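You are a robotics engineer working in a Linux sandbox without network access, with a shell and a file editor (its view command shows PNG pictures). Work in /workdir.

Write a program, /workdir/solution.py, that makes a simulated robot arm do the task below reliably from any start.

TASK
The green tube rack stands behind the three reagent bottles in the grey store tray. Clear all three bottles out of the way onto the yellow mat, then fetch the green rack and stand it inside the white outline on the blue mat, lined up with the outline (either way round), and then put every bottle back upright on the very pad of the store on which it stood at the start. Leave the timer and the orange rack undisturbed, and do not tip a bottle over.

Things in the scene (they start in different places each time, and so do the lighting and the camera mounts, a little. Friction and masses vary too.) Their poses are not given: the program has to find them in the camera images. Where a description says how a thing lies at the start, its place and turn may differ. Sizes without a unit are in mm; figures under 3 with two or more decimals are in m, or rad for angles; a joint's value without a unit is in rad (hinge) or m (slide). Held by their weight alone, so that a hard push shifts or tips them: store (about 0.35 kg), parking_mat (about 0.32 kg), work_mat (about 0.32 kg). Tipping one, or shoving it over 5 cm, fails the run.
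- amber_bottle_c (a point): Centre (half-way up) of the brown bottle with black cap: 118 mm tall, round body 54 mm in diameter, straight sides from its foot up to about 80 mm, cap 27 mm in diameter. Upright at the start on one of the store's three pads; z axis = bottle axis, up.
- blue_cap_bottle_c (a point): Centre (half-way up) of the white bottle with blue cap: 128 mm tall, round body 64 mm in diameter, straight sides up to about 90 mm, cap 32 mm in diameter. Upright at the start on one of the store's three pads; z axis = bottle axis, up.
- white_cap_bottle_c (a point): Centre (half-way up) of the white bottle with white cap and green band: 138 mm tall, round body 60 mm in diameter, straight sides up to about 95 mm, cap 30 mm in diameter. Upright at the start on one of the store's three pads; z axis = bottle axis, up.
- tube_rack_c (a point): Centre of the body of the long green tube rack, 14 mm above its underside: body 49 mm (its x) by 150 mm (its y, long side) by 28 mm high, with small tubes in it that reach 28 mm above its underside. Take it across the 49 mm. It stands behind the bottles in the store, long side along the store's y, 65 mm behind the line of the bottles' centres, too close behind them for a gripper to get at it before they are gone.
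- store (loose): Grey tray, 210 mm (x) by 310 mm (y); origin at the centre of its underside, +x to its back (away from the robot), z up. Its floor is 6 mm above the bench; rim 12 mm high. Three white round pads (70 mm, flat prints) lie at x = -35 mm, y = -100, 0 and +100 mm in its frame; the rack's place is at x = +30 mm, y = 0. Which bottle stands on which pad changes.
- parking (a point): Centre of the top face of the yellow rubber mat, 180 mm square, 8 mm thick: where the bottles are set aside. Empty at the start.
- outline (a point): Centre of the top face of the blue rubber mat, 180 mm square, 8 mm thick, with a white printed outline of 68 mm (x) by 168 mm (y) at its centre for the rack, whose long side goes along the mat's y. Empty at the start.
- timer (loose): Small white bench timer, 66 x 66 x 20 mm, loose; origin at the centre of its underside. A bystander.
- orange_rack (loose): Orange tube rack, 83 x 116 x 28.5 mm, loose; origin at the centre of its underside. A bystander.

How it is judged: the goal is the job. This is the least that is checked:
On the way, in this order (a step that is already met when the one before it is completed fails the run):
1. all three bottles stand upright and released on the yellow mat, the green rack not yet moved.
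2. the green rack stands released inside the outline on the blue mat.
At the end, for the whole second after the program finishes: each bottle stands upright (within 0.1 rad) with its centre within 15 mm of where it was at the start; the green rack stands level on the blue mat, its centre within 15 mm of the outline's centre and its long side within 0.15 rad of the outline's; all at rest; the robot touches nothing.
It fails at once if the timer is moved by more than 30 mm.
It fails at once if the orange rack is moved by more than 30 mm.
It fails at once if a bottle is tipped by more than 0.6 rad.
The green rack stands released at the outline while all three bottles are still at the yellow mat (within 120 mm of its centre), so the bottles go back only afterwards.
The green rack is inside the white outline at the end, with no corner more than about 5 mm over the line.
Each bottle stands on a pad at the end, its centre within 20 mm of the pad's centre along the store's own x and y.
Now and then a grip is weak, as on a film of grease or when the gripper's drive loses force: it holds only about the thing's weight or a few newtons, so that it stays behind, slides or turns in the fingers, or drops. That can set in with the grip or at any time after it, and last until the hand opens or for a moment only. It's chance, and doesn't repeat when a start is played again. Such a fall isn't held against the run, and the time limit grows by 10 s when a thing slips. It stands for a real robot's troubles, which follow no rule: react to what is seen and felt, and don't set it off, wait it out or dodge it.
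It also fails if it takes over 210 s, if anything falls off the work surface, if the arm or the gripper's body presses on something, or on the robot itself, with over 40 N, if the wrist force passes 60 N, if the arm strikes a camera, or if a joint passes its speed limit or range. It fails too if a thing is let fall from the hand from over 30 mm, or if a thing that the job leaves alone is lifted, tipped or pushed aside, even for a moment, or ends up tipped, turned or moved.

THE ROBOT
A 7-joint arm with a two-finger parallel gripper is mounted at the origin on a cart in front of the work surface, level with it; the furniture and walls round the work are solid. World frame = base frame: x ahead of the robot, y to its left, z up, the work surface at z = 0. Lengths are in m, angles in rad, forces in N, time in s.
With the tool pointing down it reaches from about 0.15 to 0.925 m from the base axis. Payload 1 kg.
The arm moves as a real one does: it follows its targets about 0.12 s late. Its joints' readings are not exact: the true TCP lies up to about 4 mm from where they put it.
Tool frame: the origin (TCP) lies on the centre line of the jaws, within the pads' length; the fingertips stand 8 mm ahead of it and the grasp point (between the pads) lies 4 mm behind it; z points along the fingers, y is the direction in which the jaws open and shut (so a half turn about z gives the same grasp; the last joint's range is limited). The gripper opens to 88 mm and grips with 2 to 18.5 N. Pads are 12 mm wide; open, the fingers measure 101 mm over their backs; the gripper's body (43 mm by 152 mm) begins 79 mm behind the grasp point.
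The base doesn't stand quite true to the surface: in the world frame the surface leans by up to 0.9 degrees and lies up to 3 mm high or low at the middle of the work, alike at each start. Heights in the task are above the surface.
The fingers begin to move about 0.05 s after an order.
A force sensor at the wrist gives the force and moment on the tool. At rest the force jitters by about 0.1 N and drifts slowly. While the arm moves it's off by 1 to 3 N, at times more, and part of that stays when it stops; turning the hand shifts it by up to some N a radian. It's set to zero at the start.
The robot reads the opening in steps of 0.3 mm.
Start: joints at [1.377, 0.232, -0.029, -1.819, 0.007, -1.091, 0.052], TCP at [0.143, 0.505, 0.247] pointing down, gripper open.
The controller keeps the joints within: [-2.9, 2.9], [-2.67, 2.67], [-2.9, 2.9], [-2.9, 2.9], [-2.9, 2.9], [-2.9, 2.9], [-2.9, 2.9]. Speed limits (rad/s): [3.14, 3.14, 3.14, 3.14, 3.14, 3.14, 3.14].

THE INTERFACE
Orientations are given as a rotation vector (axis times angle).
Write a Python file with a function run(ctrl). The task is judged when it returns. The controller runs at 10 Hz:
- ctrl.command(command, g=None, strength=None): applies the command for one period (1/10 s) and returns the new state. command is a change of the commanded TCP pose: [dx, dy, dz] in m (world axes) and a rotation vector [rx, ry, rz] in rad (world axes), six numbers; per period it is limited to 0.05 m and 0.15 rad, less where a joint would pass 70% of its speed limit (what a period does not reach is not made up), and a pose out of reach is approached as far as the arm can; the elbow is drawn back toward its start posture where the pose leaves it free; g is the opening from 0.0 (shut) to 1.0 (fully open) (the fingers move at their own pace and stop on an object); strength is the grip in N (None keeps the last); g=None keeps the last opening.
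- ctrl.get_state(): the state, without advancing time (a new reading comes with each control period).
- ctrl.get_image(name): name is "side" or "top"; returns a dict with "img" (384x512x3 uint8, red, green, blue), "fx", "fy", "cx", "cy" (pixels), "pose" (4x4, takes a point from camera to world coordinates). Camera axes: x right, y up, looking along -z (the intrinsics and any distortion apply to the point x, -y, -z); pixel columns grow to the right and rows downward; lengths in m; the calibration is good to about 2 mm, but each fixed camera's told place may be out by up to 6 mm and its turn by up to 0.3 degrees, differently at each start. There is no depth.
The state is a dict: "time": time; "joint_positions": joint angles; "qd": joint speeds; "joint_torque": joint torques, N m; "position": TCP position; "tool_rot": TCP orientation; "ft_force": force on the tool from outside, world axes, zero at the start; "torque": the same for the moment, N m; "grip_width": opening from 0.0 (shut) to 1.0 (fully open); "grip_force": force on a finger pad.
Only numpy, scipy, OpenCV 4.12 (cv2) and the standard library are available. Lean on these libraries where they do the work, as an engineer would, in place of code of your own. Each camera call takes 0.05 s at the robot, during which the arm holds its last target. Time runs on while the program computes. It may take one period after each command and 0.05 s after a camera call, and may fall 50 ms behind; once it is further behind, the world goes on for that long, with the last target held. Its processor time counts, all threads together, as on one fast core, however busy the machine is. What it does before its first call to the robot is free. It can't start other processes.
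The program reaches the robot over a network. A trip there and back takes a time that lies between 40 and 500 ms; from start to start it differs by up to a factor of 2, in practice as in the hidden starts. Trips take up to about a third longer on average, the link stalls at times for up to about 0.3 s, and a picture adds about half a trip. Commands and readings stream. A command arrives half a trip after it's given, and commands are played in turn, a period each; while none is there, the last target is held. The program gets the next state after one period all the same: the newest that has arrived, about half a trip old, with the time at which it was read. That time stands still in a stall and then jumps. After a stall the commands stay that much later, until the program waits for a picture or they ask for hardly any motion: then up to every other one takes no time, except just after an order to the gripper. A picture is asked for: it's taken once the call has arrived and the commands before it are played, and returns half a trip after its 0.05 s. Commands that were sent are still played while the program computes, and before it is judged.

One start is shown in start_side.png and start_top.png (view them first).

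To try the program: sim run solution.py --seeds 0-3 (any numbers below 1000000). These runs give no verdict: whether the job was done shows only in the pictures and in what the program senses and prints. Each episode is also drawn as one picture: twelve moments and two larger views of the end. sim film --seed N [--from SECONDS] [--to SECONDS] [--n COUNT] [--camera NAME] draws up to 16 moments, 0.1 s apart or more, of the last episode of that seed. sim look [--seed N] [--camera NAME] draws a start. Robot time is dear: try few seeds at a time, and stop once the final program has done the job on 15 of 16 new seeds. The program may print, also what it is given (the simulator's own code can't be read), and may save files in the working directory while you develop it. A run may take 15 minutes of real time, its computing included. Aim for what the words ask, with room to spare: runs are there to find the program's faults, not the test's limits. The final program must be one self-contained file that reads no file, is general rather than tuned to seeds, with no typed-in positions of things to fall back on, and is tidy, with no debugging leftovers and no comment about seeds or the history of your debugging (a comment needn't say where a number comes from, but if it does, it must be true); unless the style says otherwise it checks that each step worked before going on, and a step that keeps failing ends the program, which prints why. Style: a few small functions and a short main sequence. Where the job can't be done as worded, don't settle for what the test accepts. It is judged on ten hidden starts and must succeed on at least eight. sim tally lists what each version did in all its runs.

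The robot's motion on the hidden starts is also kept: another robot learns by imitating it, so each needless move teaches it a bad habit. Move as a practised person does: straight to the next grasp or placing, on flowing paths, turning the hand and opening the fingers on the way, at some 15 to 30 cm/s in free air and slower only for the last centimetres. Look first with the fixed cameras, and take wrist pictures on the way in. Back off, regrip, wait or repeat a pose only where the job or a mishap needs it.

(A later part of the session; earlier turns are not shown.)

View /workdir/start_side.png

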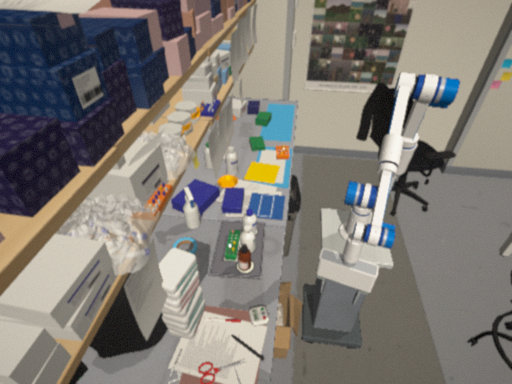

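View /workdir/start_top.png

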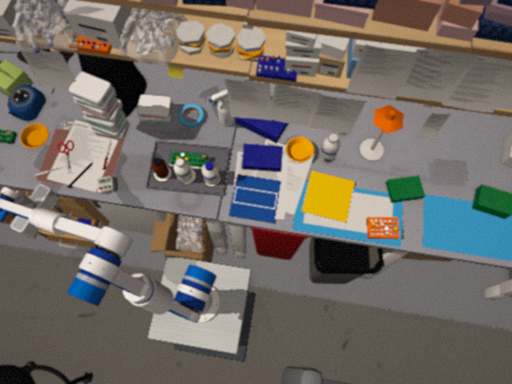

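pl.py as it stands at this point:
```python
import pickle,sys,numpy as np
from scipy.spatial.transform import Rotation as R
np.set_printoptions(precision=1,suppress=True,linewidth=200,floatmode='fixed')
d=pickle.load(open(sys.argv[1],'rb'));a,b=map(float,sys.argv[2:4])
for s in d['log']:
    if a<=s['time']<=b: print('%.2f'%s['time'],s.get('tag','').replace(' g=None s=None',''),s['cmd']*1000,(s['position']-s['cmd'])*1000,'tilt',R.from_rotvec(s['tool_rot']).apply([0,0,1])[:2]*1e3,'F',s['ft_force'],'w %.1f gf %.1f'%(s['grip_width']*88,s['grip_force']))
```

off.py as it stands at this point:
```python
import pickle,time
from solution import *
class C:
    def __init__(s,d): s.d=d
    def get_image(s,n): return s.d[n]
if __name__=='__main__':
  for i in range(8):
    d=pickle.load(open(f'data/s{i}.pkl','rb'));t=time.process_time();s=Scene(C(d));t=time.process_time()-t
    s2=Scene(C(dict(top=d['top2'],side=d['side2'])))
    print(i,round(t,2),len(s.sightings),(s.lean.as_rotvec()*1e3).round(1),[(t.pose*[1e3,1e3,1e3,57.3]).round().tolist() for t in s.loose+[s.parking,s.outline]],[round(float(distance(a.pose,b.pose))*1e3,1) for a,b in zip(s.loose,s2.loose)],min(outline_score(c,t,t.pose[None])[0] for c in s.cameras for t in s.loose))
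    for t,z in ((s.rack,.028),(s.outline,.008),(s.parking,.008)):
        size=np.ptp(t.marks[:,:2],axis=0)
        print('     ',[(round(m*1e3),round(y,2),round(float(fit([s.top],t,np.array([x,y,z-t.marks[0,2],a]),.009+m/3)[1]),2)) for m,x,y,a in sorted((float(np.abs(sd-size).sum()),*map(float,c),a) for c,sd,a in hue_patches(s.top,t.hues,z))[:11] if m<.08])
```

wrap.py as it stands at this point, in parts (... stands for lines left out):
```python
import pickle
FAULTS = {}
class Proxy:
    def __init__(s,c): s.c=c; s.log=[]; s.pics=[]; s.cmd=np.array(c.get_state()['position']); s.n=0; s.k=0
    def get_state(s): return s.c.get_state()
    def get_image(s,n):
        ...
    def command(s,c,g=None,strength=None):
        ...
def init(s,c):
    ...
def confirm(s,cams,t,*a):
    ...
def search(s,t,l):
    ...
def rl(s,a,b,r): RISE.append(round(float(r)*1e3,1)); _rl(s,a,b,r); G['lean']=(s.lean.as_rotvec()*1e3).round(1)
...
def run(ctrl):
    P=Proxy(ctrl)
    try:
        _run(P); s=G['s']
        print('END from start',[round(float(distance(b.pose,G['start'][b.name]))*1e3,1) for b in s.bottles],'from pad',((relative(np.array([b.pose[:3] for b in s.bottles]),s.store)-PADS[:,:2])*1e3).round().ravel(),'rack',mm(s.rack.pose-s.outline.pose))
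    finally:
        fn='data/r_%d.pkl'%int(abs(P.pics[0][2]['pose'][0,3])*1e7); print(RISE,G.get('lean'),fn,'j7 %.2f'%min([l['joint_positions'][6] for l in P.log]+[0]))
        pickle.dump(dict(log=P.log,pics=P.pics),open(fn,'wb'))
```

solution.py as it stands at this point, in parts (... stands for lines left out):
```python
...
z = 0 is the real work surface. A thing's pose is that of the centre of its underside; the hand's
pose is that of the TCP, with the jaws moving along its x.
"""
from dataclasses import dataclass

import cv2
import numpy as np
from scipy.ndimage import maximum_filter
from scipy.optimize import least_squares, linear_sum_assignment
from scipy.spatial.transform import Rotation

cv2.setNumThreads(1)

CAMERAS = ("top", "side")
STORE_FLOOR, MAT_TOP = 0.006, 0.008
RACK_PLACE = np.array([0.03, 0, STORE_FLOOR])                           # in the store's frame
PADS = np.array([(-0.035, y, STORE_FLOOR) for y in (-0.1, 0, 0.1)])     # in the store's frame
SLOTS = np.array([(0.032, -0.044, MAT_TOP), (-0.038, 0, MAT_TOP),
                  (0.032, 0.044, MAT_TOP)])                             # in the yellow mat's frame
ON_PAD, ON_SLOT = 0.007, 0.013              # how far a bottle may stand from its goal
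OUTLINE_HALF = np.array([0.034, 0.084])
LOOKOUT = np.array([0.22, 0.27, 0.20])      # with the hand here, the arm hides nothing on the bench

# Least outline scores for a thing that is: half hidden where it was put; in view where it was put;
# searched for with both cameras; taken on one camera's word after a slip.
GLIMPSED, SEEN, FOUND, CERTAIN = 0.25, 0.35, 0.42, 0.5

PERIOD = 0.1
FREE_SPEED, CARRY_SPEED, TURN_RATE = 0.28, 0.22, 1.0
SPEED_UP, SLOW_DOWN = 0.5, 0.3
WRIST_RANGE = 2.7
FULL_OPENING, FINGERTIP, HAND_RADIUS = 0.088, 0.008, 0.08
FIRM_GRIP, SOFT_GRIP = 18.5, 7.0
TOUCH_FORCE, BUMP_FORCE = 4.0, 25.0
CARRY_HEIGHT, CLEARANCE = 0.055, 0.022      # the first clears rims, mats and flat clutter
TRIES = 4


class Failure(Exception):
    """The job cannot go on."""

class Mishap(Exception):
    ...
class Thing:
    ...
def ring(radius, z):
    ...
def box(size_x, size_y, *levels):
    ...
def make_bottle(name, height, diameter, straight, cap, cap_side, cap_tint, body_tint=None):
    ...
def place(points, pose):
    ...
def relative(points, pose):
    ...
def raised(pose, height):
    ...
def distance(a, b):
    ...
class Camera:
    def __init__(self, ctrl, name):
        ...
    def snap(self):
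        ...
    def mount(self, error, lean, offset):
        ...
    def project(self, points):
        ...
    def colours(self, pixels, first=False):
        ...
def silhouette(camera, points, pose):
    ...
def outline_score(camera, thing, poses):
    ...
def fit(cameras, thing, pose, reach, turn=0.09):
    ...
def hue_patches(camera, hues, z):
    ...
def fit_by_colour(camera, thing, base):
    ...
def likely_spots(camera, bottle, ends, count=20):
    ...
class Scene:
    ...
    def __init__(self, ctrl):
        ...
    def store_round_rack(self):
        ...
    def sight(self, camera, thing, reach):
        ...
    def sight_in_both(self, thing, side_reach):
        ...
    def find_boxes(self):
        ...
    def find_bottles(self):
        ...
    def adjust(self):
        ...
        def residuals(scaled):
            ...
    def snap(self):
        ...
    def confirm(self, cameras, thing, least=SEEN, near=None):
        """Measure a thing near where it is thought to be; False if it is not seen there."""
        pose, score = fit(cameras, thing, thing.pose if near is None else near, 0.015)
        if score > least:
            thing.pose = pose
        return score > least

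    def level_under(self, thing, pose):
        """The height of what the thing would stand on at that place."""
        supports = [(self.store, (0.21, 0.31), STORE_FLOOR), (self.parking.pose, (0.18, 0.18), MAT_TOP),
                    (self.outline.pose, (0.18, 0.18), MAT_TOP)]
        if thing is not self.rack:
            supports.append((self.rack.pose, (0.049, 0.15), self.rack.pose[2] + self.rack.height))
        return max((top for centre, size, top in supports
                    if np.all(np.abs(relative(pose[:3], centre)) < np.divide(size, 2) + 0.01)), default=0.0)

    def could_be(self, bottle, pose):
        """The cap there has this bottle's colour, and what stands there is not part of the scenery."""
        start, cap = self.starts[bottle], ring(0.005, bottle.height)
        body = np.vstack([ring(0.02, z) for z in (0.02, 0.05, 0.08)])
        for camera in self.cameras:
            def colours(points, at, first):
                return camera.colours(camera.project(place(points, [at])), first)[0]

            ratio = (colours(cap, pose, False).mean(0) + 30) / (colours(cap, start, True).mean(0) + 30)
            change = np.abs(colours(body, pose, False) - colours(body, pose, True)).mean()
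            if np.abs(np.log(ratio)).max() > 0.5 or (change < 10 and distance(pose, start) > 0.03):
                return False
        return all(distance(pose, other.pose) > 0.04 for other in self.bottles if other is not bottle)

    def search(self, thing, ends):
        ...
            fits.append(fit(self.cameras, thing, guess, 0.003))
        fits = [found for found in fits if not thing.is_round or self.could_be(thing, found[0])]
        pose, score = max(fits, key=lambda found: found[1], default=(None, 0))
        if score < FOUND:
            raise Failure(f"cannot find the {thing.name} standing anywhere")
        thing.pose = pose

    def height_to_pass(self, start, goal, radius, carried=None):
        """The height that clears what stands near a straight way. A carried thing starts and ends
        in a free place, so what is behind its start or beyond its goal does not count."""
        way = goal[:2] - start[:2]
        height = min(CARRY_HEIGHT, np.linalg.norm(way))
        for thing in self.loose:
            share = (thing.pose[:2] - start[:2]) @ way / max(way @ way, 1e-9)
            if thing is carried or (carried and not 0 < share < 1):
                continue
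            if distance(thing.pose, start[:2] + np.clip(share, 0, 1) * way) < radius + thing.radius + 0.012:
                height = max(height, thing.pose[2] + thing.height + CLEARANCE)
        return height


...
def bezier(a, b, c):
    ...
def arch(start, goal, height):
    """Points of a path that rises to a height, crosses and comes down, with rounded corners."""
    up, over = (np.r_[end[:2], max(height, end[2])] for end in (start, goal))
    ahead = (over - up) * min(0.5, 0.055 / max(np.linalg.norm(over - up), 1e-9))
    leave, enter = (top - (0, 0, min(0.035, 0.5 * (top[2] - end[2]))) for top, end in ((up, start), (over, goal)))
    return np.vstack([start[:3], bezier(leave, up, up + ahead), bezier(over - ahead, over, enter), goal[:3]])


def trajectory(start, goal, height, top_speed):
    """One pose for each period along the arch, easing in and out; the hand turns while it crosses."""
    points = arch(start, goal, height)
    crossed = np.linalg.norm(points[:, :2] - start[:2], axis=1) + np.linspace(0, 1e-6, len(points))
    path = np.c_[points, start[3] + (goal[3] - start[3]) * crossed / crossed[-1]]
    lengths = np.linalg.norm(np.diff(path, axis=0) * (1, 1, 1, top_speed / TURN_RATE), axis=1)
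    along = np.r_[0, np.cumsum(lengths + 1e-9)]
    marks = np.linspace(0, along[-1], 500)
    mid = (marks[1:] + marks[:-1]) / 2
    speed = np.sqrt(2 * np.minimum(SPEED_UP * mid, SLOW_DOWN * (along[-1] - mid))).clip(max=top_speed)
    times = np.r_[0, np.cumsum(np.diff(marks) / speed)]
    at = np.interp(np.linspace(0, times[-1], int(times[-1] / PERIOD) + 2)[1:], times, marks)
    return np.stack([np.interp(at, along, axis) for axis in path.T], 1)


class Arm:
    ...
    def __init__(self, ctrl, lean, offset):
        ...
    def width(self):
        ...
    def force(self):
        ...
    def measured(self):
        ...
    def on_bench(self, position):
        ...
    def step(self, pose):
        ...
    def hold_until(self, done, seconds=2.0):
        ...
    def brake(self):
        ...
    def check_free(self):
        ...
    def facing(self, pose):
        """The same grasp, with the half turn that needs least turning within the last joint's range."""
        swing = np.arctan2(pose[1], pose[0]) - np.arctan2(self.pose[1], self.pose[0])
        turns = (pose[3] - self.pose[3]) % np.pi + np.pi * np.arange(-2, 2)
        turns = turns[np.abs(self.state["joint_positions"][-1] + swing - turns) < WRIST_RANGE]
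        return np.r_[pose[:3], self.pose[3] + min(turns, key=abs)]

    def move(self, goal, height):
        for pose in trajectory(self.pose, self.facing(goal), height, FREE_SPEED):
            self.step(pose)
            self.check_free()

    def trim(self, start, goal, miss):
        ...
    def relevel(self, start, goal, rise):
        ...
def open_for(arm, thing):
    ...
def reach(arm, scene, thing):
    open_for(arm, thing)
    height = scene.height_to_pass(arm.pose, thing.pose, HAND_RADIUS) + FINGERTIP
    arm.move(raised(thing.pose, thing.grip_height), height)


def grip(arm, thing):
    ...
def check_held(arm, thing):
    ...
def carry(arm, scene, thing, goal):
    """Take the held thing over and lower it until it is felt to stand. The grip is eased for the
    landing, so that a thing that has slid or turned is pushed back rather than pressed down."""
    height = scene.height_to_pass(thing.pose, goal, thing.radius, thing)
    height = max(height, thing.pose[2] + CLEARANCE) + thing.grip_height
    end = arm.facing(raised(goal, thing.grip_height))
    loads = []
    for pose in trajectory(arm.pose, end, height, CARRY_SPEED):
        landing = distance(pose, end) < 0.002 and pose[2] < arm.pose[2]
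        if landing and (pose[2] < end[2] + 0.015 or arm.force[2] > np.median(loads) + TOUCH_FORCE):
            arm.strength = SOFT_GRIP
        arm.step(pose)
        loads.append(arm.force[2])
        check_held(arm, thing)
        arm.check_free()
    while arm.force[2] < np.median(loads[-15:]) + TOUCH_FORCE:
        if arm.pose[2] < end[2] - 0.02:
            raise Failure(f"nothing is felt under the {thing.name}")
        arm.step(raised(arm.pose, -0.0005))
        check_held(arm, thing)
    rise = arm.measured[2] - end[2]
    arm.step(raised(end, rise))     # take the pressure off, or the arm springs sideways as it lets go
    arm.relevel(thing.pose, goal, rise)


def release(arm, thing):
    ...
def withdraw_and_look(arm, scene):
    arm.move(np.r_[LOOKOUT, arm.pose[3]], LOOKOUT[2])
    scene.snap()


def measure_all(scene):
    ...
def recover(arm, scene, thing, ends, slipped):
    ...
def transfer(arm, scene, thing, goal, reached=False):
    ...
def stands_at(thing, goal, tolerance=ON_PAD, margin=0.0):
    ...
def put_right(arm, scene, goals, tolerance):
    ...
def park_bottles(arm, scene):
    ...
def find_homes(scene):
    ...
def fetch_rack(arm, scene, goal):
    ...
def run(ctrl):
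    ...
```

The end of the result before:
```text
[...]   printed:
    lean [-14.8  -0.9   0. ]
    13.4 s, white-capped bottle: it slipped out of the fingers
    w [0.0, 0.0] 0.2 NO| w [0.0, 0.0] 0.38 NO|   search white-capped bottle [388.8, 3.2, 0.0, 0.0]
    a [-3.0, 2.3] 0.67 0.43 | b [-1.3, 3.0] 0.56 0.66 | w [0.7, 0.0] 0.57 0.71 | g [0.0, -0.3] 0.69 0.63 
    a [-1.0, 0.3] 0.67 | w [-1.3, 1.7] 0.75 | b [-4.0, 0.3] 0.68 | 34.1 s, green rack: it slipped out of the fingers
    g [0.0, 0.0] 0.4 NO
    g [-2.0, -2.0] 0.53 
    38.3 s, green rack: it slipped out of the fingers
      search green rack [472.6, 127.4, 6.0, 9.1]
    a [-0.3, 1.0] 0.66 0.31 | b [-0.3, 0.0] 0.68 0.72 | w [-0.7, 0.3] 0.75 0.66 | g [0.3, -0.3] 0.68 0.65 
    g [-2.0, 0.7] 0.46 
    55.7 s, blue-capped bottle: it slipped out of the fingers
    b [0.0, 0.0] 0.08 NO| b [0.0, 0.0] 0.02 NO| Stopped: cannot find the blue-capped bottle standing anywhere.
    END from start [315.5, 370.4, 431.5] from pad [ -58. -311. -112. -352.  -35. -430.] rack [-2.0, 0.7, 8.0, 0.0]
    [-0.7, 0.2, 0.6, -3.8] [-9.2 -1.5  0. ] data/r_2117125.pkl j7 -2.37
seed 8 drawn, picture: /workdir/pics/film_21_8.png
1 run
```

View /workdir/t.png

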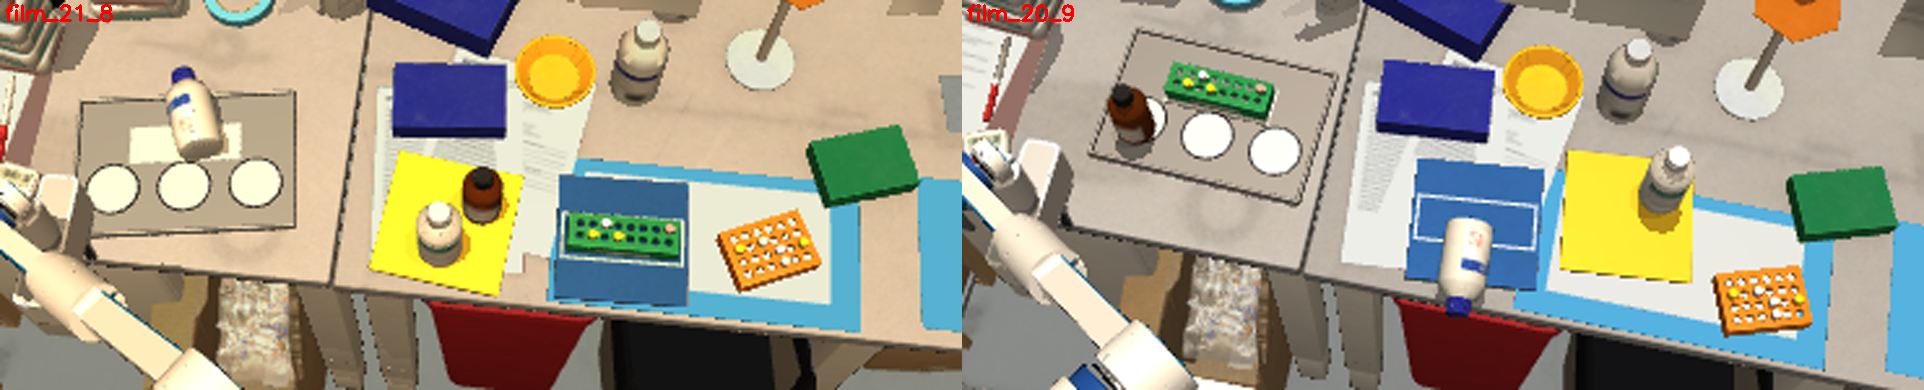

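```bash
cd /workdir; sim film --seed 9 --from 14.2 --to 15.7 --n 16 --camera side; python3 - <<'E'
import cv2,glob,os,numpy as np
f=max(glob.glob('pics/part_*'),key=os.path.getmtime);im=cv2.imread(f);print(im.shape)
h,w=im.shape[0]//4,im.shape[1]//4
cv2.imwrite('t.png',np.vstack([np.hstack([cv2.resize(im[r*h+int(.38*h):r*h+int(.6*h),c*w+int(.42*w):c*w+int(.62*w)],(440,360),interpolation=cv2.INTER_CUBIC) for c in range(4)]) for r in range(4)]))
E
python3 pl.py data/r_2130259.pkl 14.1 14.9;python3 pl.py data/r_2117125.pkl 48.5 50.6
```

View /workdir/t.png

```text
picture: /workdir/pics/part_2_9.png
(900, 1200, 3)
14.15 2/26 [ 467.7 -179.7  174.9] [ 3.2 57.9  1.7] tilt [  5.8 -10.9] F [-0.3  0.3 -1.6] w 30.9 gf 18.4
14.26 2/27 g=0.42 s=18.5 [ 466.6 -201.3  175.2] [ 3.1 56.2  1.7] tilt [  5.7 -11.0] F [-0.8  0.2 -2.6] w 30.9 gf 18.4
14.36 2/28 [ 465.6 -222.9  175.4] [ 3.1 56.2  1.7] tilt [  5.7 -11.1] F [ 0.9  0.4 -1.9] w 31.3 gf 4.2
14.46 2/29 g=0.0 s=17.0 [ 464.6 -244.5  175.7] [ 3.7 55.9  2.4] tilt [  7.0 -11.9] F [ 0.2  0.1 -0.1] w 36.2 gf 0.0
14.56 2/30 [ 463.5 -266.1  175.9] [ 3.8 55.9  2.6] tilt [  7.2 -12.2] F [ 1.0  0.5 -0.4] w 36.6 gf 0.0
14.65 2/31 [ 462.5 -287.7  176.2] [ 3.9 57.7  2.6] tilt [  7.1 -12.3] F [ 0.0 -0.1  0.5] w 25.3 gf 0.0
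14.75 2/32 g=0.77 s=18.5 [ 461.9 -299.6  176.3] [ 3.4 47.9  2.7] tilt [  7.0 -12.5] F [ 0.0 -0.4 -0.3] w 7.6 gf 0.0
14.85 2/33 [ 461.6 -306.1  176.4] [ 2.6 32.7  3.0] tilt [  7.0 -13.0] F [ 0.4 -0.5  1.2] w 1.0 gf 0.0
48.54 7/51 [ 423.3 -389.5   27.1] [0.1 0.0 8.0] tilt [  1.2 -13.5] F [ 0.6 -0.0  0.0] w 47.9 gf 7.0
48.63 7/52 [ 423.3 -389.5   26.6] [0.1 0.0 4.4] tilt [  1.1 -13.4] F [ 0.4 -0.5 -1.1] w 47.9 gf 7.0
48.73 7/53 [ 423.3 -389.5   26.1] [ 0.1 -0.0  2.8] tilt [  1.2 -13.5] F [ 0.4 -0.4 -0.7] w 47.9 gf 7.0
48.83 7/54 [ 423.3 -389.5   25.6] [ 0.2 -0.1  2.7] tilt [  1.5 -13.8] F [ 0.2 -0.3 -0.7] w 47.9 gf 7.0
48.93 7/55 [ 423.3 -389.5   25.1] [ 0.2 -0.2  2.7] tilt [  1.7 -13.9] F [-0.0 -0.4 -0.2] w 47.9 gf 7.0
49.03 7/56 [ 423.3 -389.5   24.6] [ 0.3 -0.2  2.7] tilt [  1.8 -14.1] F [ 0.5 -0.3  0.0] w 47.9 gf 7.0
49.13 7/57 [ 423.3 -389.5   24.1] [ 0.3 -0.2  2.6] tilt [  1.7 -13.9] F [ 0.3 -0.5 -0.3] w 47.9 gf 7.0
49.23 7/58 [ 423.3 -389.5   23.6] [ 0.2 -0.1  2.4] tilt [  1.5 -13.7] F [ 0.4 -0.3 -0.1] w 47.9 gf 7.0
49.33 7/59 [ 423.3 -389.5   23.1] [ 0.2 -0.0  2.3] tilt [  1.3 -13.6] F [ 0.5 -0.2  0.2] w 47.9 gf 7.0
49.42 7/60 [ 423.3 -389.6   22.6] [ 0.1 -0.0  2.3] tilt [  1.2 -13.5] F [ 0.4  0.0 -0.1] w 47.9 gf 7.0
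49.50 7/61 [ 423.3 -389.6   22.1] [0.1 0.0 2.4] tilt [  1.2 -13.5] F [ 0.5 -0.2  0.1] w 47.9 gf 7.0
49.63 7/62 [ 423.3 -389.6   21.6] [ 0.2 -0.2  2.7] tilt [  1.2 -13.6] F [-0.3  1.1  5.5] w 47.9 gf 7.0
49.73 7/63 [ 423.3 -389.5   24.4] [ 0.5 -0.5 -0.1] tilt [  1.6 -14.1] F [-1.0  1.7  8.0] w 47.9 gf 7.0
49.84 7/64 g=0.97 s=7.0 [ 423.3 -389.5   24.4] [ 0.6 -0.7 -0.3] tilt [  1.8 -14.4] F [-1.0  2.0 10.4] w 47.9 gf 7.0
49.93 7/65 [ 423.3 -389.5   24.4] [ 0.7 -0.9 -0.4] tilt [  1.9 -14.6] F [-1.5  2.6 12.1] w 47.9 gf 7.0
50.01 7/66 [ 423.3 -389.5   24.4] [ 0.7 -0.9 -0.4] tilt [  1.9 -14.7] F [-0.8  1.4  7.4] w 47.9 gf 7.0
50.01 7/67 [ 423.3 -389.5   24.4] [ 0.7 -0.9 -0.4] tilt [  1.9 -14.7] F [-0.8  1.4  7.4] w 47.9 gf 7.0
50.23 7/68 [ 423.3 -389.5   24.4] [-0.3  0.5 -1.2] tilt [-0.1 -7.8] F [ 0.4 -0.1  0.1] w 74.2 gf 0.0
```

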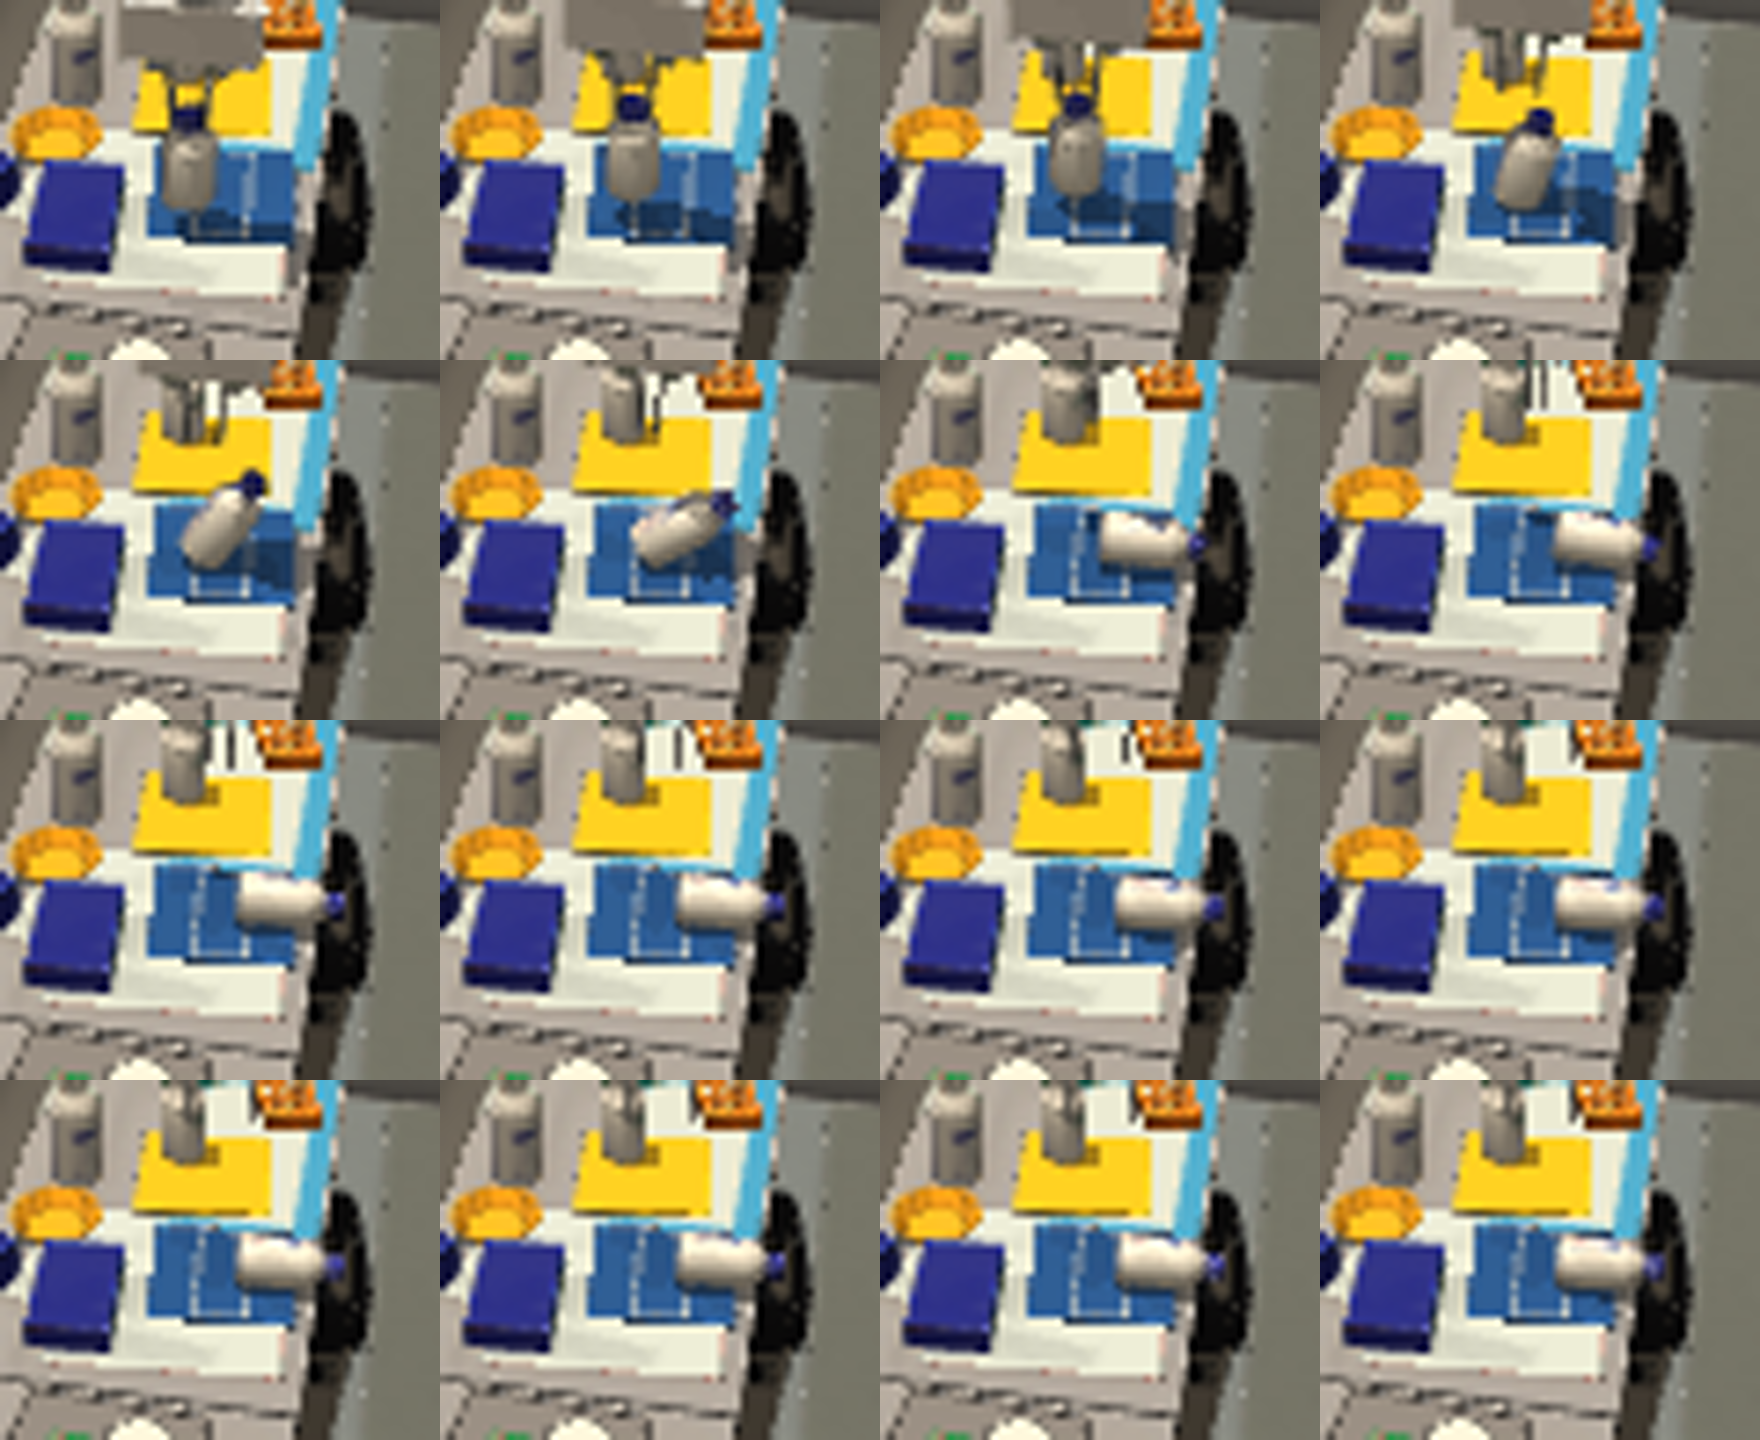

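```bash
cd /workdir; python3 - <<'E'
s=open('solution.py').read()
def rep(a,b):
    global s
    assert s.count(a)==1,a
    s=s.replace(a,b)
def between(a,b,new):
    global s
    i=s.index(a);j=s.index(b,i);s=s[:i]+new+s[j:]
between("CARRY_HEIGHT, CLEARANCE","TRIES =",'''LOW_CARRY, HIGH_CARRY = 0.032, 0.055        # these clear the rim and mats, and flat clutter
CLEARANCE = 0.02
''')
rep("from scipy.ndimage import maximum_filter","from scipy.ndimage import gaussian_filter1d, maximum_filter")
between("    def level_under","    def could_be",'''    def supports(self):
        """Pose, half sizes and top of the store and of the two mats."""
        return [(self.store, np.array([0.105, 0.155]), STORE_FLOOR),
                *[(mat.pose, np.array([0.09, 0.09]), MAT_TOP) for mat in (self.parking, self.outline)]]

    def level_under(self, thing, pose):
        """The height of what the thing would stand on at that place."""
        supports = self.supports()
        if thing is not self.rack:
            supports.append((self.rack.pose, RACK_HALF, self.rack.pose[2] + self.rack.height))
        return max((top for centre, half, top in supports
                    if np.all(np.abs(relative(pose[:3], centre)) < half + 0.01)), default=0.0)

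''')
rep("OUTLINE_HALF = np.array([0.034, 0.084])","RACK_HALF, OUTLINE_HALF = np.array([0.0245, 0.075]), np.array([0.034, 0.084])")
between("    def height_to_pass","def trajectory",'''    def safe_heights(self, start, goal, radius, carried=None):
        """Heights at even steps along a straight way at which something of that radius passes freely.
        A bottle is kept low along the store and mats, where it is less likely to topple if it slips."""
        spots = np.linspace(start[:3], goal[:3], 60)
        heights = np.full(len(spots), min(HIGH_CARRY, distance(start, goal)))
        if carried and carried.is_round:
            for centre, half, _ in self.supports():
                known = np.all(np.abs(relative(spots, centre)) < half + (-radius, 0.06), axis=1)
                heights[known] = heights[known].clip(max=LOW_CARRY)
        for thing in self.loose:
            if thing is carried:
                continue
            core, rounding = (0, thing.radius) if thing.is_round else (RACK_HALF, 0)
            gaps = np.linalg.norm((np.abs(relative(spots, thing.pose)) - core).clip(0), axis=1) - rounding - radius
            near = gaps < 0.012
            if carried:     # it stands free at both ends, so only what it comes closer to is in its way
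                near &= gaps < max(min(gaps[0], gaps[-1]), -0.006)
            heights[near] = heights[near].clip(thing.pose[2] + thing.height + CLEARANCE)
        return heights


# ---------------------------------------------------------------- moving

def bezier(a, b, c):
    t = np.linspace(0, 1, 16)[:, None]
    return (1 - t) ** 2 * a + 2 * t * (1 - t) * b + t ** 2 * c


def single_hump(heights, spacing):
    """A smooth profile that keeps to at least the given heights, rising once and falling once."""
    heights = np.minimum(np.maximum.accumulate(heights), np.maximum.accumulate(heights[::-1])[::-1])
    blur = 0.02 / max(spacing, 0.001)
    return gaussian_filter1d(maximum_filter(heights, 2 * round(2.2 * blur) + 1), blur)


def arch(start, goal, heights):
    """Points of a path that rises, crosses at the given heights and comes down, with rounded corners."""
    crossing = np.linspace(start[:3], goal[:3], len(heights))
    spacing = distance(crossing[0], crossing[1]) + 1e-9
    crossing[:, 2] = np.maximum(crossing[:, 2], single_hump(heights, spacing))
    corner = min(round(0.055 / spacing), len(crossing) // 2 - 1)
    up, over, middle = crossing[0], crossing[-1], crossing[corner:-corner]
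    leave, enter = (top - (0, 0, min(0.035, 0.5 * (top[2] - end[2]))) for top, end in ((up, start), (over, goal)))
    return np.vstack([start[:3], bezier(leave, up, middle[0]), middle, bezier(middle[-1], over, enter), goal[:3]])


''')
rep("def trajectory(start, goal, height,","def trajectory(start, goal, heights,");rep("points = arch(start, goal, height)","points = arch(start, goal, heights)")
rep("def move(self, goal, height)","def move(self, goal, heights)");rep("self.facing(goal), height,","self.facing(goal), heights,")
rep('''    height = scene.height_to_pass(arm.pose, thing.pose, HAND_RADIUS) + FINGERTIP
    arm.move(raised(thing.pose, thing.grip_height), height)''','''    heights = scene.safe_heights(arm.pose, thing.pose, HAND_RADIUS) + FINGERTIP
    arm.move(raised(thing.pose, thing.grip_height), heights)''')
rep('''    height = scene.height_to_pass(thing.pose, goal, thing.radius, thing)
    height = max(height, thing.pose[2] + CLEARANCE) + thing.grip_height
''','''    heights = scene.safe_heights(thing.pose, goal, thing.radius, thing).clip(thing.pose[2] + CLEARANCE)
''')
rep("end, height, CARRY_SPEED","end, heights + thing.grip_height, CARRY_SPEED")
rep("arm.pose[3]], LOOKOUT[2])","arm.pose[3]], np.full(WAY_STEPS, OVER_ALL))")
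rep("goal[:3], 60)","goal[:3], WAY_STEPS)")
rep("CLEARANCE = 0.02\n","OVER_ALL = 0.19                             # TCP height that clears a bottle wherever it stands\nCLEARANCE, WAY_STEPS = 0.02, 60\n")
rep("raised(end, rise))     #","raised(end, rise + 0.001))     #")
open('solution.py','w').write(s)
E
cat > paths.py <<'E'
from off import *
im=np.full((1500,1700,3),255,np.uint8)
for row,i in enumerate((0,2,4)):
    s=Scene(C(pickle.load(open(f'data/s{i}.pkl','rb'))));H=find_homes(s);B=s.bottles
    sl=sorted(place(SLOTS,s.parking.pose),key=lambda q:q[1])
    jobs=[(b,np.r_[q,0]) for b,q in zip(B,sl)]+[(s.rack,raised(s.outline.pose,MAT_TOP))]+[(b,H[b]) for b in B[::-1]]
    p=np.array([.143,.505,.25,0])
    for k,(t,g) in enumerate(jobs):
        a=raised(t.pose,t.grip_height);T1=trajectory(p,a,s.safe_heights(p,t.pose,HAND_RADIUS)+FINGERTIP,.28)
        p=raised(g,t.grip_height);T2=trajectory(a,p,s.safe_heights(t.pose,g,t.radius,t).clip(t.pose[2]+CLEARANCE)+t.grip_height,.22)-(0,0,t.grip_height,0);t.pose=g
        col=[(255,0,0),(0,160,0),(0,0,255),(0,0,0),(200,0,200),(0,160,200),(200,160,0)][k]
        for T,r in((T1,2),(T2,4)):
            q=np.c_[850-T[:,1]*1600,row*500+480-T[:,2]*1600].astype(np.int32);cv2.polylines(im,[q],False,col)
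            for u in q:cv2.circle(im,tuple(map(int,u)),r,col,-1)
cv2.imwrite('t.png',im)
E
python3 paths.py
```

View /workdir/t.png

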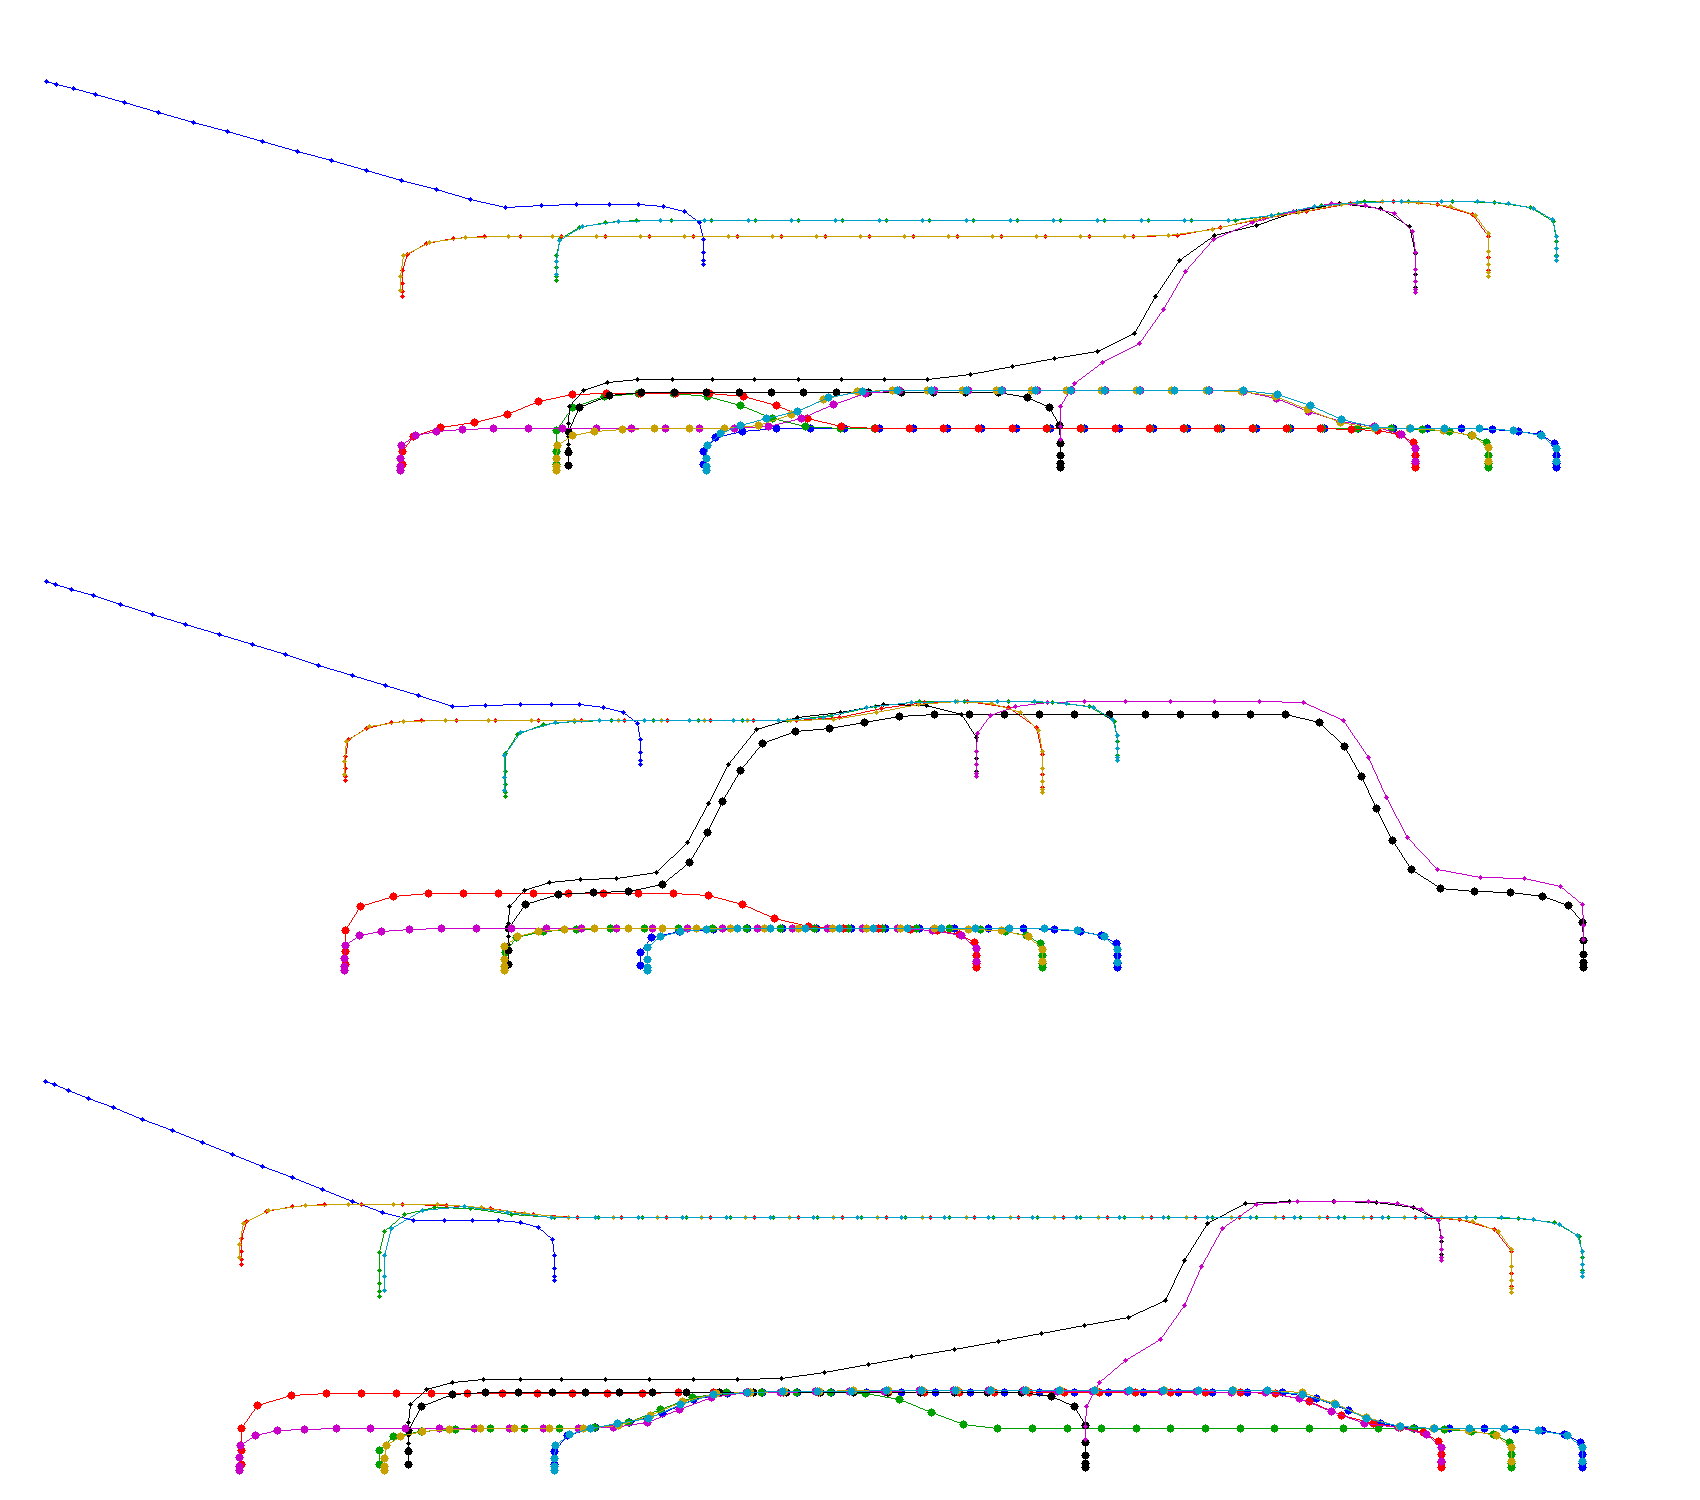

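```bash
cd /workdir; python3 - <<'E'
s=open('solution.py').read()
i=s.index("def single_hump");j=s.index("def arch")
s=s[:i]+'''def drape(heights, spacing):
    """The smoothed profile of a string pulled taut over the given heights."""
    blur = 0.015 / max(spacing, 0.001)
    steps = np.arange(len(heights))
    tops = np.c_[steps, maximum_filter(heights, 2 * round(1.5 * blur) + 1)]
    hull = np.sort(ConvexHull(np.vstack([tops, (0, -1), (steps[-1], -1)])).vertices)[:-2]
    return gaussian_filter1d(np.interp(steps, *tops[hull].T), blur)


'''+s[j:]
s=s.replace("crossing[:, 2] = np.maximum(crossing[:, 2], single_hump(heights, spacing))","crossing[:, 2] = drape(np.maximum(crossing[:, 2], heights), spacing).clip(crossing[:, 2])")
s=s.replace("from scipy.spatial.transform","from scipy.spatial import ConvexHull\nfrom scipy.spatial.transform")
open('solution.py','w').write(s)
w=open('wrap.py').read()
w=w.replace("        pickle.dump","        print('weak:',[round(l['time'],1) for a,l in zip(P.log,P.log[1:]) if .8<l['grip_force']<6 and .8<a['grip_force']<6 and l['time']>a['time']+.03])\n        pickle.dump")
open('wrap.py','w').write(w)
E
python3 paths.py; cat solution.py wrap.py > dev.py; sim run dev.py --seeds 10-15
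```

View /workdir/t.png

```text
seed 10: ran (60.12 s, 0.7 s of it while the program computed)
  peaks (forces smoothed over 0.04 s; joint_speed as a share of its limit): {'wrist_N': 13.67, 'joint_speed': 0.27}
  printed:
    lean [-12.1  -0.8   0. ]
    a [-6.0, 5.3] 0.53 | w [-2.3, 4.3] 0.7 | b [-3.0, 5.3] 0.67 | g [-2.3, -1.3] 0.44 
    a [2.7, 0.7] 0.65 0.48 | b [0.3, 1.3] 0.57 0.54 | w [2.7, 1.7] 0.39 0.53 | g [1.0, 1.0] 0.63 0.51 
    Done: the rack is in its outline and the bottles are back on their pads.
    END from start [3.1, 3.3, 1.4] from pad [ 2.  2.  2.  3. -1.  2.] rack [-1.3, -0.3, 8.0, 1.5]
    [0.9, -0.1, 0.4, 1.9, 2.9, 0.9, -0.4] [-13.6  -0.   -0. ] data/r_1980674.pkl j7 -2.37
    weak: []
seed 11: ran (69.38 s, 0.7 s of it while the program computed)
  peaks (forces smoothed over 0.04 s; joint_speed as a share of its limit): {'wrist_N': 12.08, 'joint_speed': 0.25}
  printed:
    lean [-15.5   6.6   0. ]
    w [0.3, 2.0] 0.6 | b [-1.7, 5.3] 0.71 | a [-0.7, 3.7] 0.63 | g [-2.0, -3.3] 0.45 
    a [2.3, -1.3] 0.49 0.56 | b [1.0, -2.3] 0.66 0.57 | w [0.0, -1.7] 0.44 0.47 | g [1.3, 1.0] 0.65 0.51 
    Done: the rack is in its outline and the bottles are back on their pads.
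    END from start [2.5, 2.6, 7.5] from pad [ -4.  -3.  -1.  -4. -10. -11.] rack [-0.7, -2.3, 8.0, -1.1]
    [-1.6, -1.0, 0.9, -1.8, -1.1, 0.3, -0.7] [-12.4   5.6  -0. ] data/r_2095045.pkl j7 -2.43
    weak: []
seed 12: ran (60.06 s, 0.75 s of it while the program computed)
  peaks (forces smoothed over 0.04 s; joint_speed as a share of its limit): {'wrist_N': 11.82, 'joint_speed': 0.26}
  printed:
    lean [-10.2   0.6   0. ]
    w [-2.0, 1.0] 0.68 | a [-3.0, 2.7] 0.61 | b [-2.3, 6.0] 0.72 | g [-2.0, -1.0] 0.5 
    a [0.7, -1.3] 0.72 0.67 | b [1.7, -3.3] 0.62 0.67 | w [0.7, -0.7] 0.5 0.54 | g [1.3, 2.3] 0.68 0.6 
    Done: the rack is in its outline and the bottles are back on their pads.
    END from start [1.4, 1.8, 3.2] from pad [-0. -0. -0. -1. -2. -8.] rack [-0.7, 1.3, 8.0, 0.4]
    [1.3, 0.5, 0.8, -0.8, -0.4, 0.1, -0.2] [-12.8   0.1   0. ] data/r_2060829.pkl j7 -2.34
    weak: []
seed 13: ran (51.37 s, 0.64 s of it while the program computed)
  peaks (forces smoothed over 0.04 s; joint_speed as a share of its limit): {'wrist_N': 13.74, 'joint_speed': 0.27}
  printed:
    lean [-9.8  1.1  0. ]
    w [-3.0, 0.3] 0.62 | a [-4.0, 1.7] 0.54 | b [-2.7, 0.3] 0.68 | g [0.3, 1.3] 0.4 
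    a [1.3, -1.7] 0.68 0.62 | b [0.0, -1.7] 0.54 0.6 | w [-2.0, -2.0] 0.4 0.57 | g [1.0, 1.0] 0.63 0.64 
    Done: the rack is in its outline and the bottles are back on their pads.
    END from start [2.8, 2.6, 3.6] from pad [-5. -1.  1. -1. -6. -4.] rack [1.3, 2.3, 8.0, 0.2]
    [0.6, 0.3, 0.6, 0.2, 0.8, 0.7, -0.4] [-11.5   0.9   0. ] data/r_1867334.pkl j7 -2.36
    weak: []
seed 14: ran (52.9 s, 0.75 s of it while the program computed)
  peaks (forces smoothed over 0.04 s; joint_speed as a share of its limit): {'wrist_N': 14.03, 'joint_speed': 0.26}
  printed:
    lean [-13.3   3.6   0. ]
    a [0.0, 2.7] 0.64 | w [1.3, 3.0] 0.7 | b [-2.7, 3.3] 0.66 | g [-2.7, -1.3] 0.43 
    a [1.0, 0.3] 0.67 0.5 | b [2.3, -1.0] 0.62 0.63 | w [-2.7, 1.0] 0.4 0.63 | g [1.7, 0.7] 0.64 0.57 
    Done: the rack is in its outline and the bottles are back on their pads.
    END from start [6.7, 2.3, 3.1] from pad [-8.  8. -5. -0.  1. -3.] rack [-1.0, -0.7, 8.0, 0.4]
    [-0.2, -0.6, 0.8, -0.3, 0.4, 0.9, -0.2] [-10.8   2.6   0. ] data/r_2106771.pkl j7 -2.19
    weak: []
seed 15: ran (63.03 s, 0.88 s of it while the program computed)
  peaks (forces smoothed over 0.04 s; joint_speed as a share of its limit): {'wrist_N': 9.77, 'joint_speed': 0.25}
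  printed:
    lean [-10.3  -0.3   0. ]
    a [-3.0, 2.3] 0.58 | w [-3.0, 3.3] 0.73 | b [-4.7, 3.0] 0.7 | g [-5.0, 0.0] 0.47 
    a [-2.3, 0.0] 0.65 0.57 | b [1.3, 0.3] 0.59 0.66 | w [-0.3, 0.7] 0.38 0.63 | g [1.0, 1.0] 0.7 0.65 
    Done: the rack is in its outline and the bottles are back on their pads.
    END from start [3.4, 0.3, 1.0] from pad [-6.  7. -2.  2.  2.  2.] rack [-4.0, 1.0, 8.0, 0.0]
    [1.6, 0.3, 0.7, -0.6, -0.2, 0.1, -0.3] [-12.8  -0.7   0. ] data/r_2069090.pkl j7 -2.33
    weak: []
seed 10 drawn, picture: /workdir/pics/film_27_10.png
seed 11 drawn, picture: /workdir/pics/film_27_11.png
seed 12 drawn, picture: /workdir/pics/film_27_12.png
seed 13 drawn, picture: /workdir/pics/film_27_13.png
seed 14 drawn, picture: /workdir/pics/film_27_14.png
seed 15 drawn, picture: /workdir/pics/film_27_15.png
6 run
```

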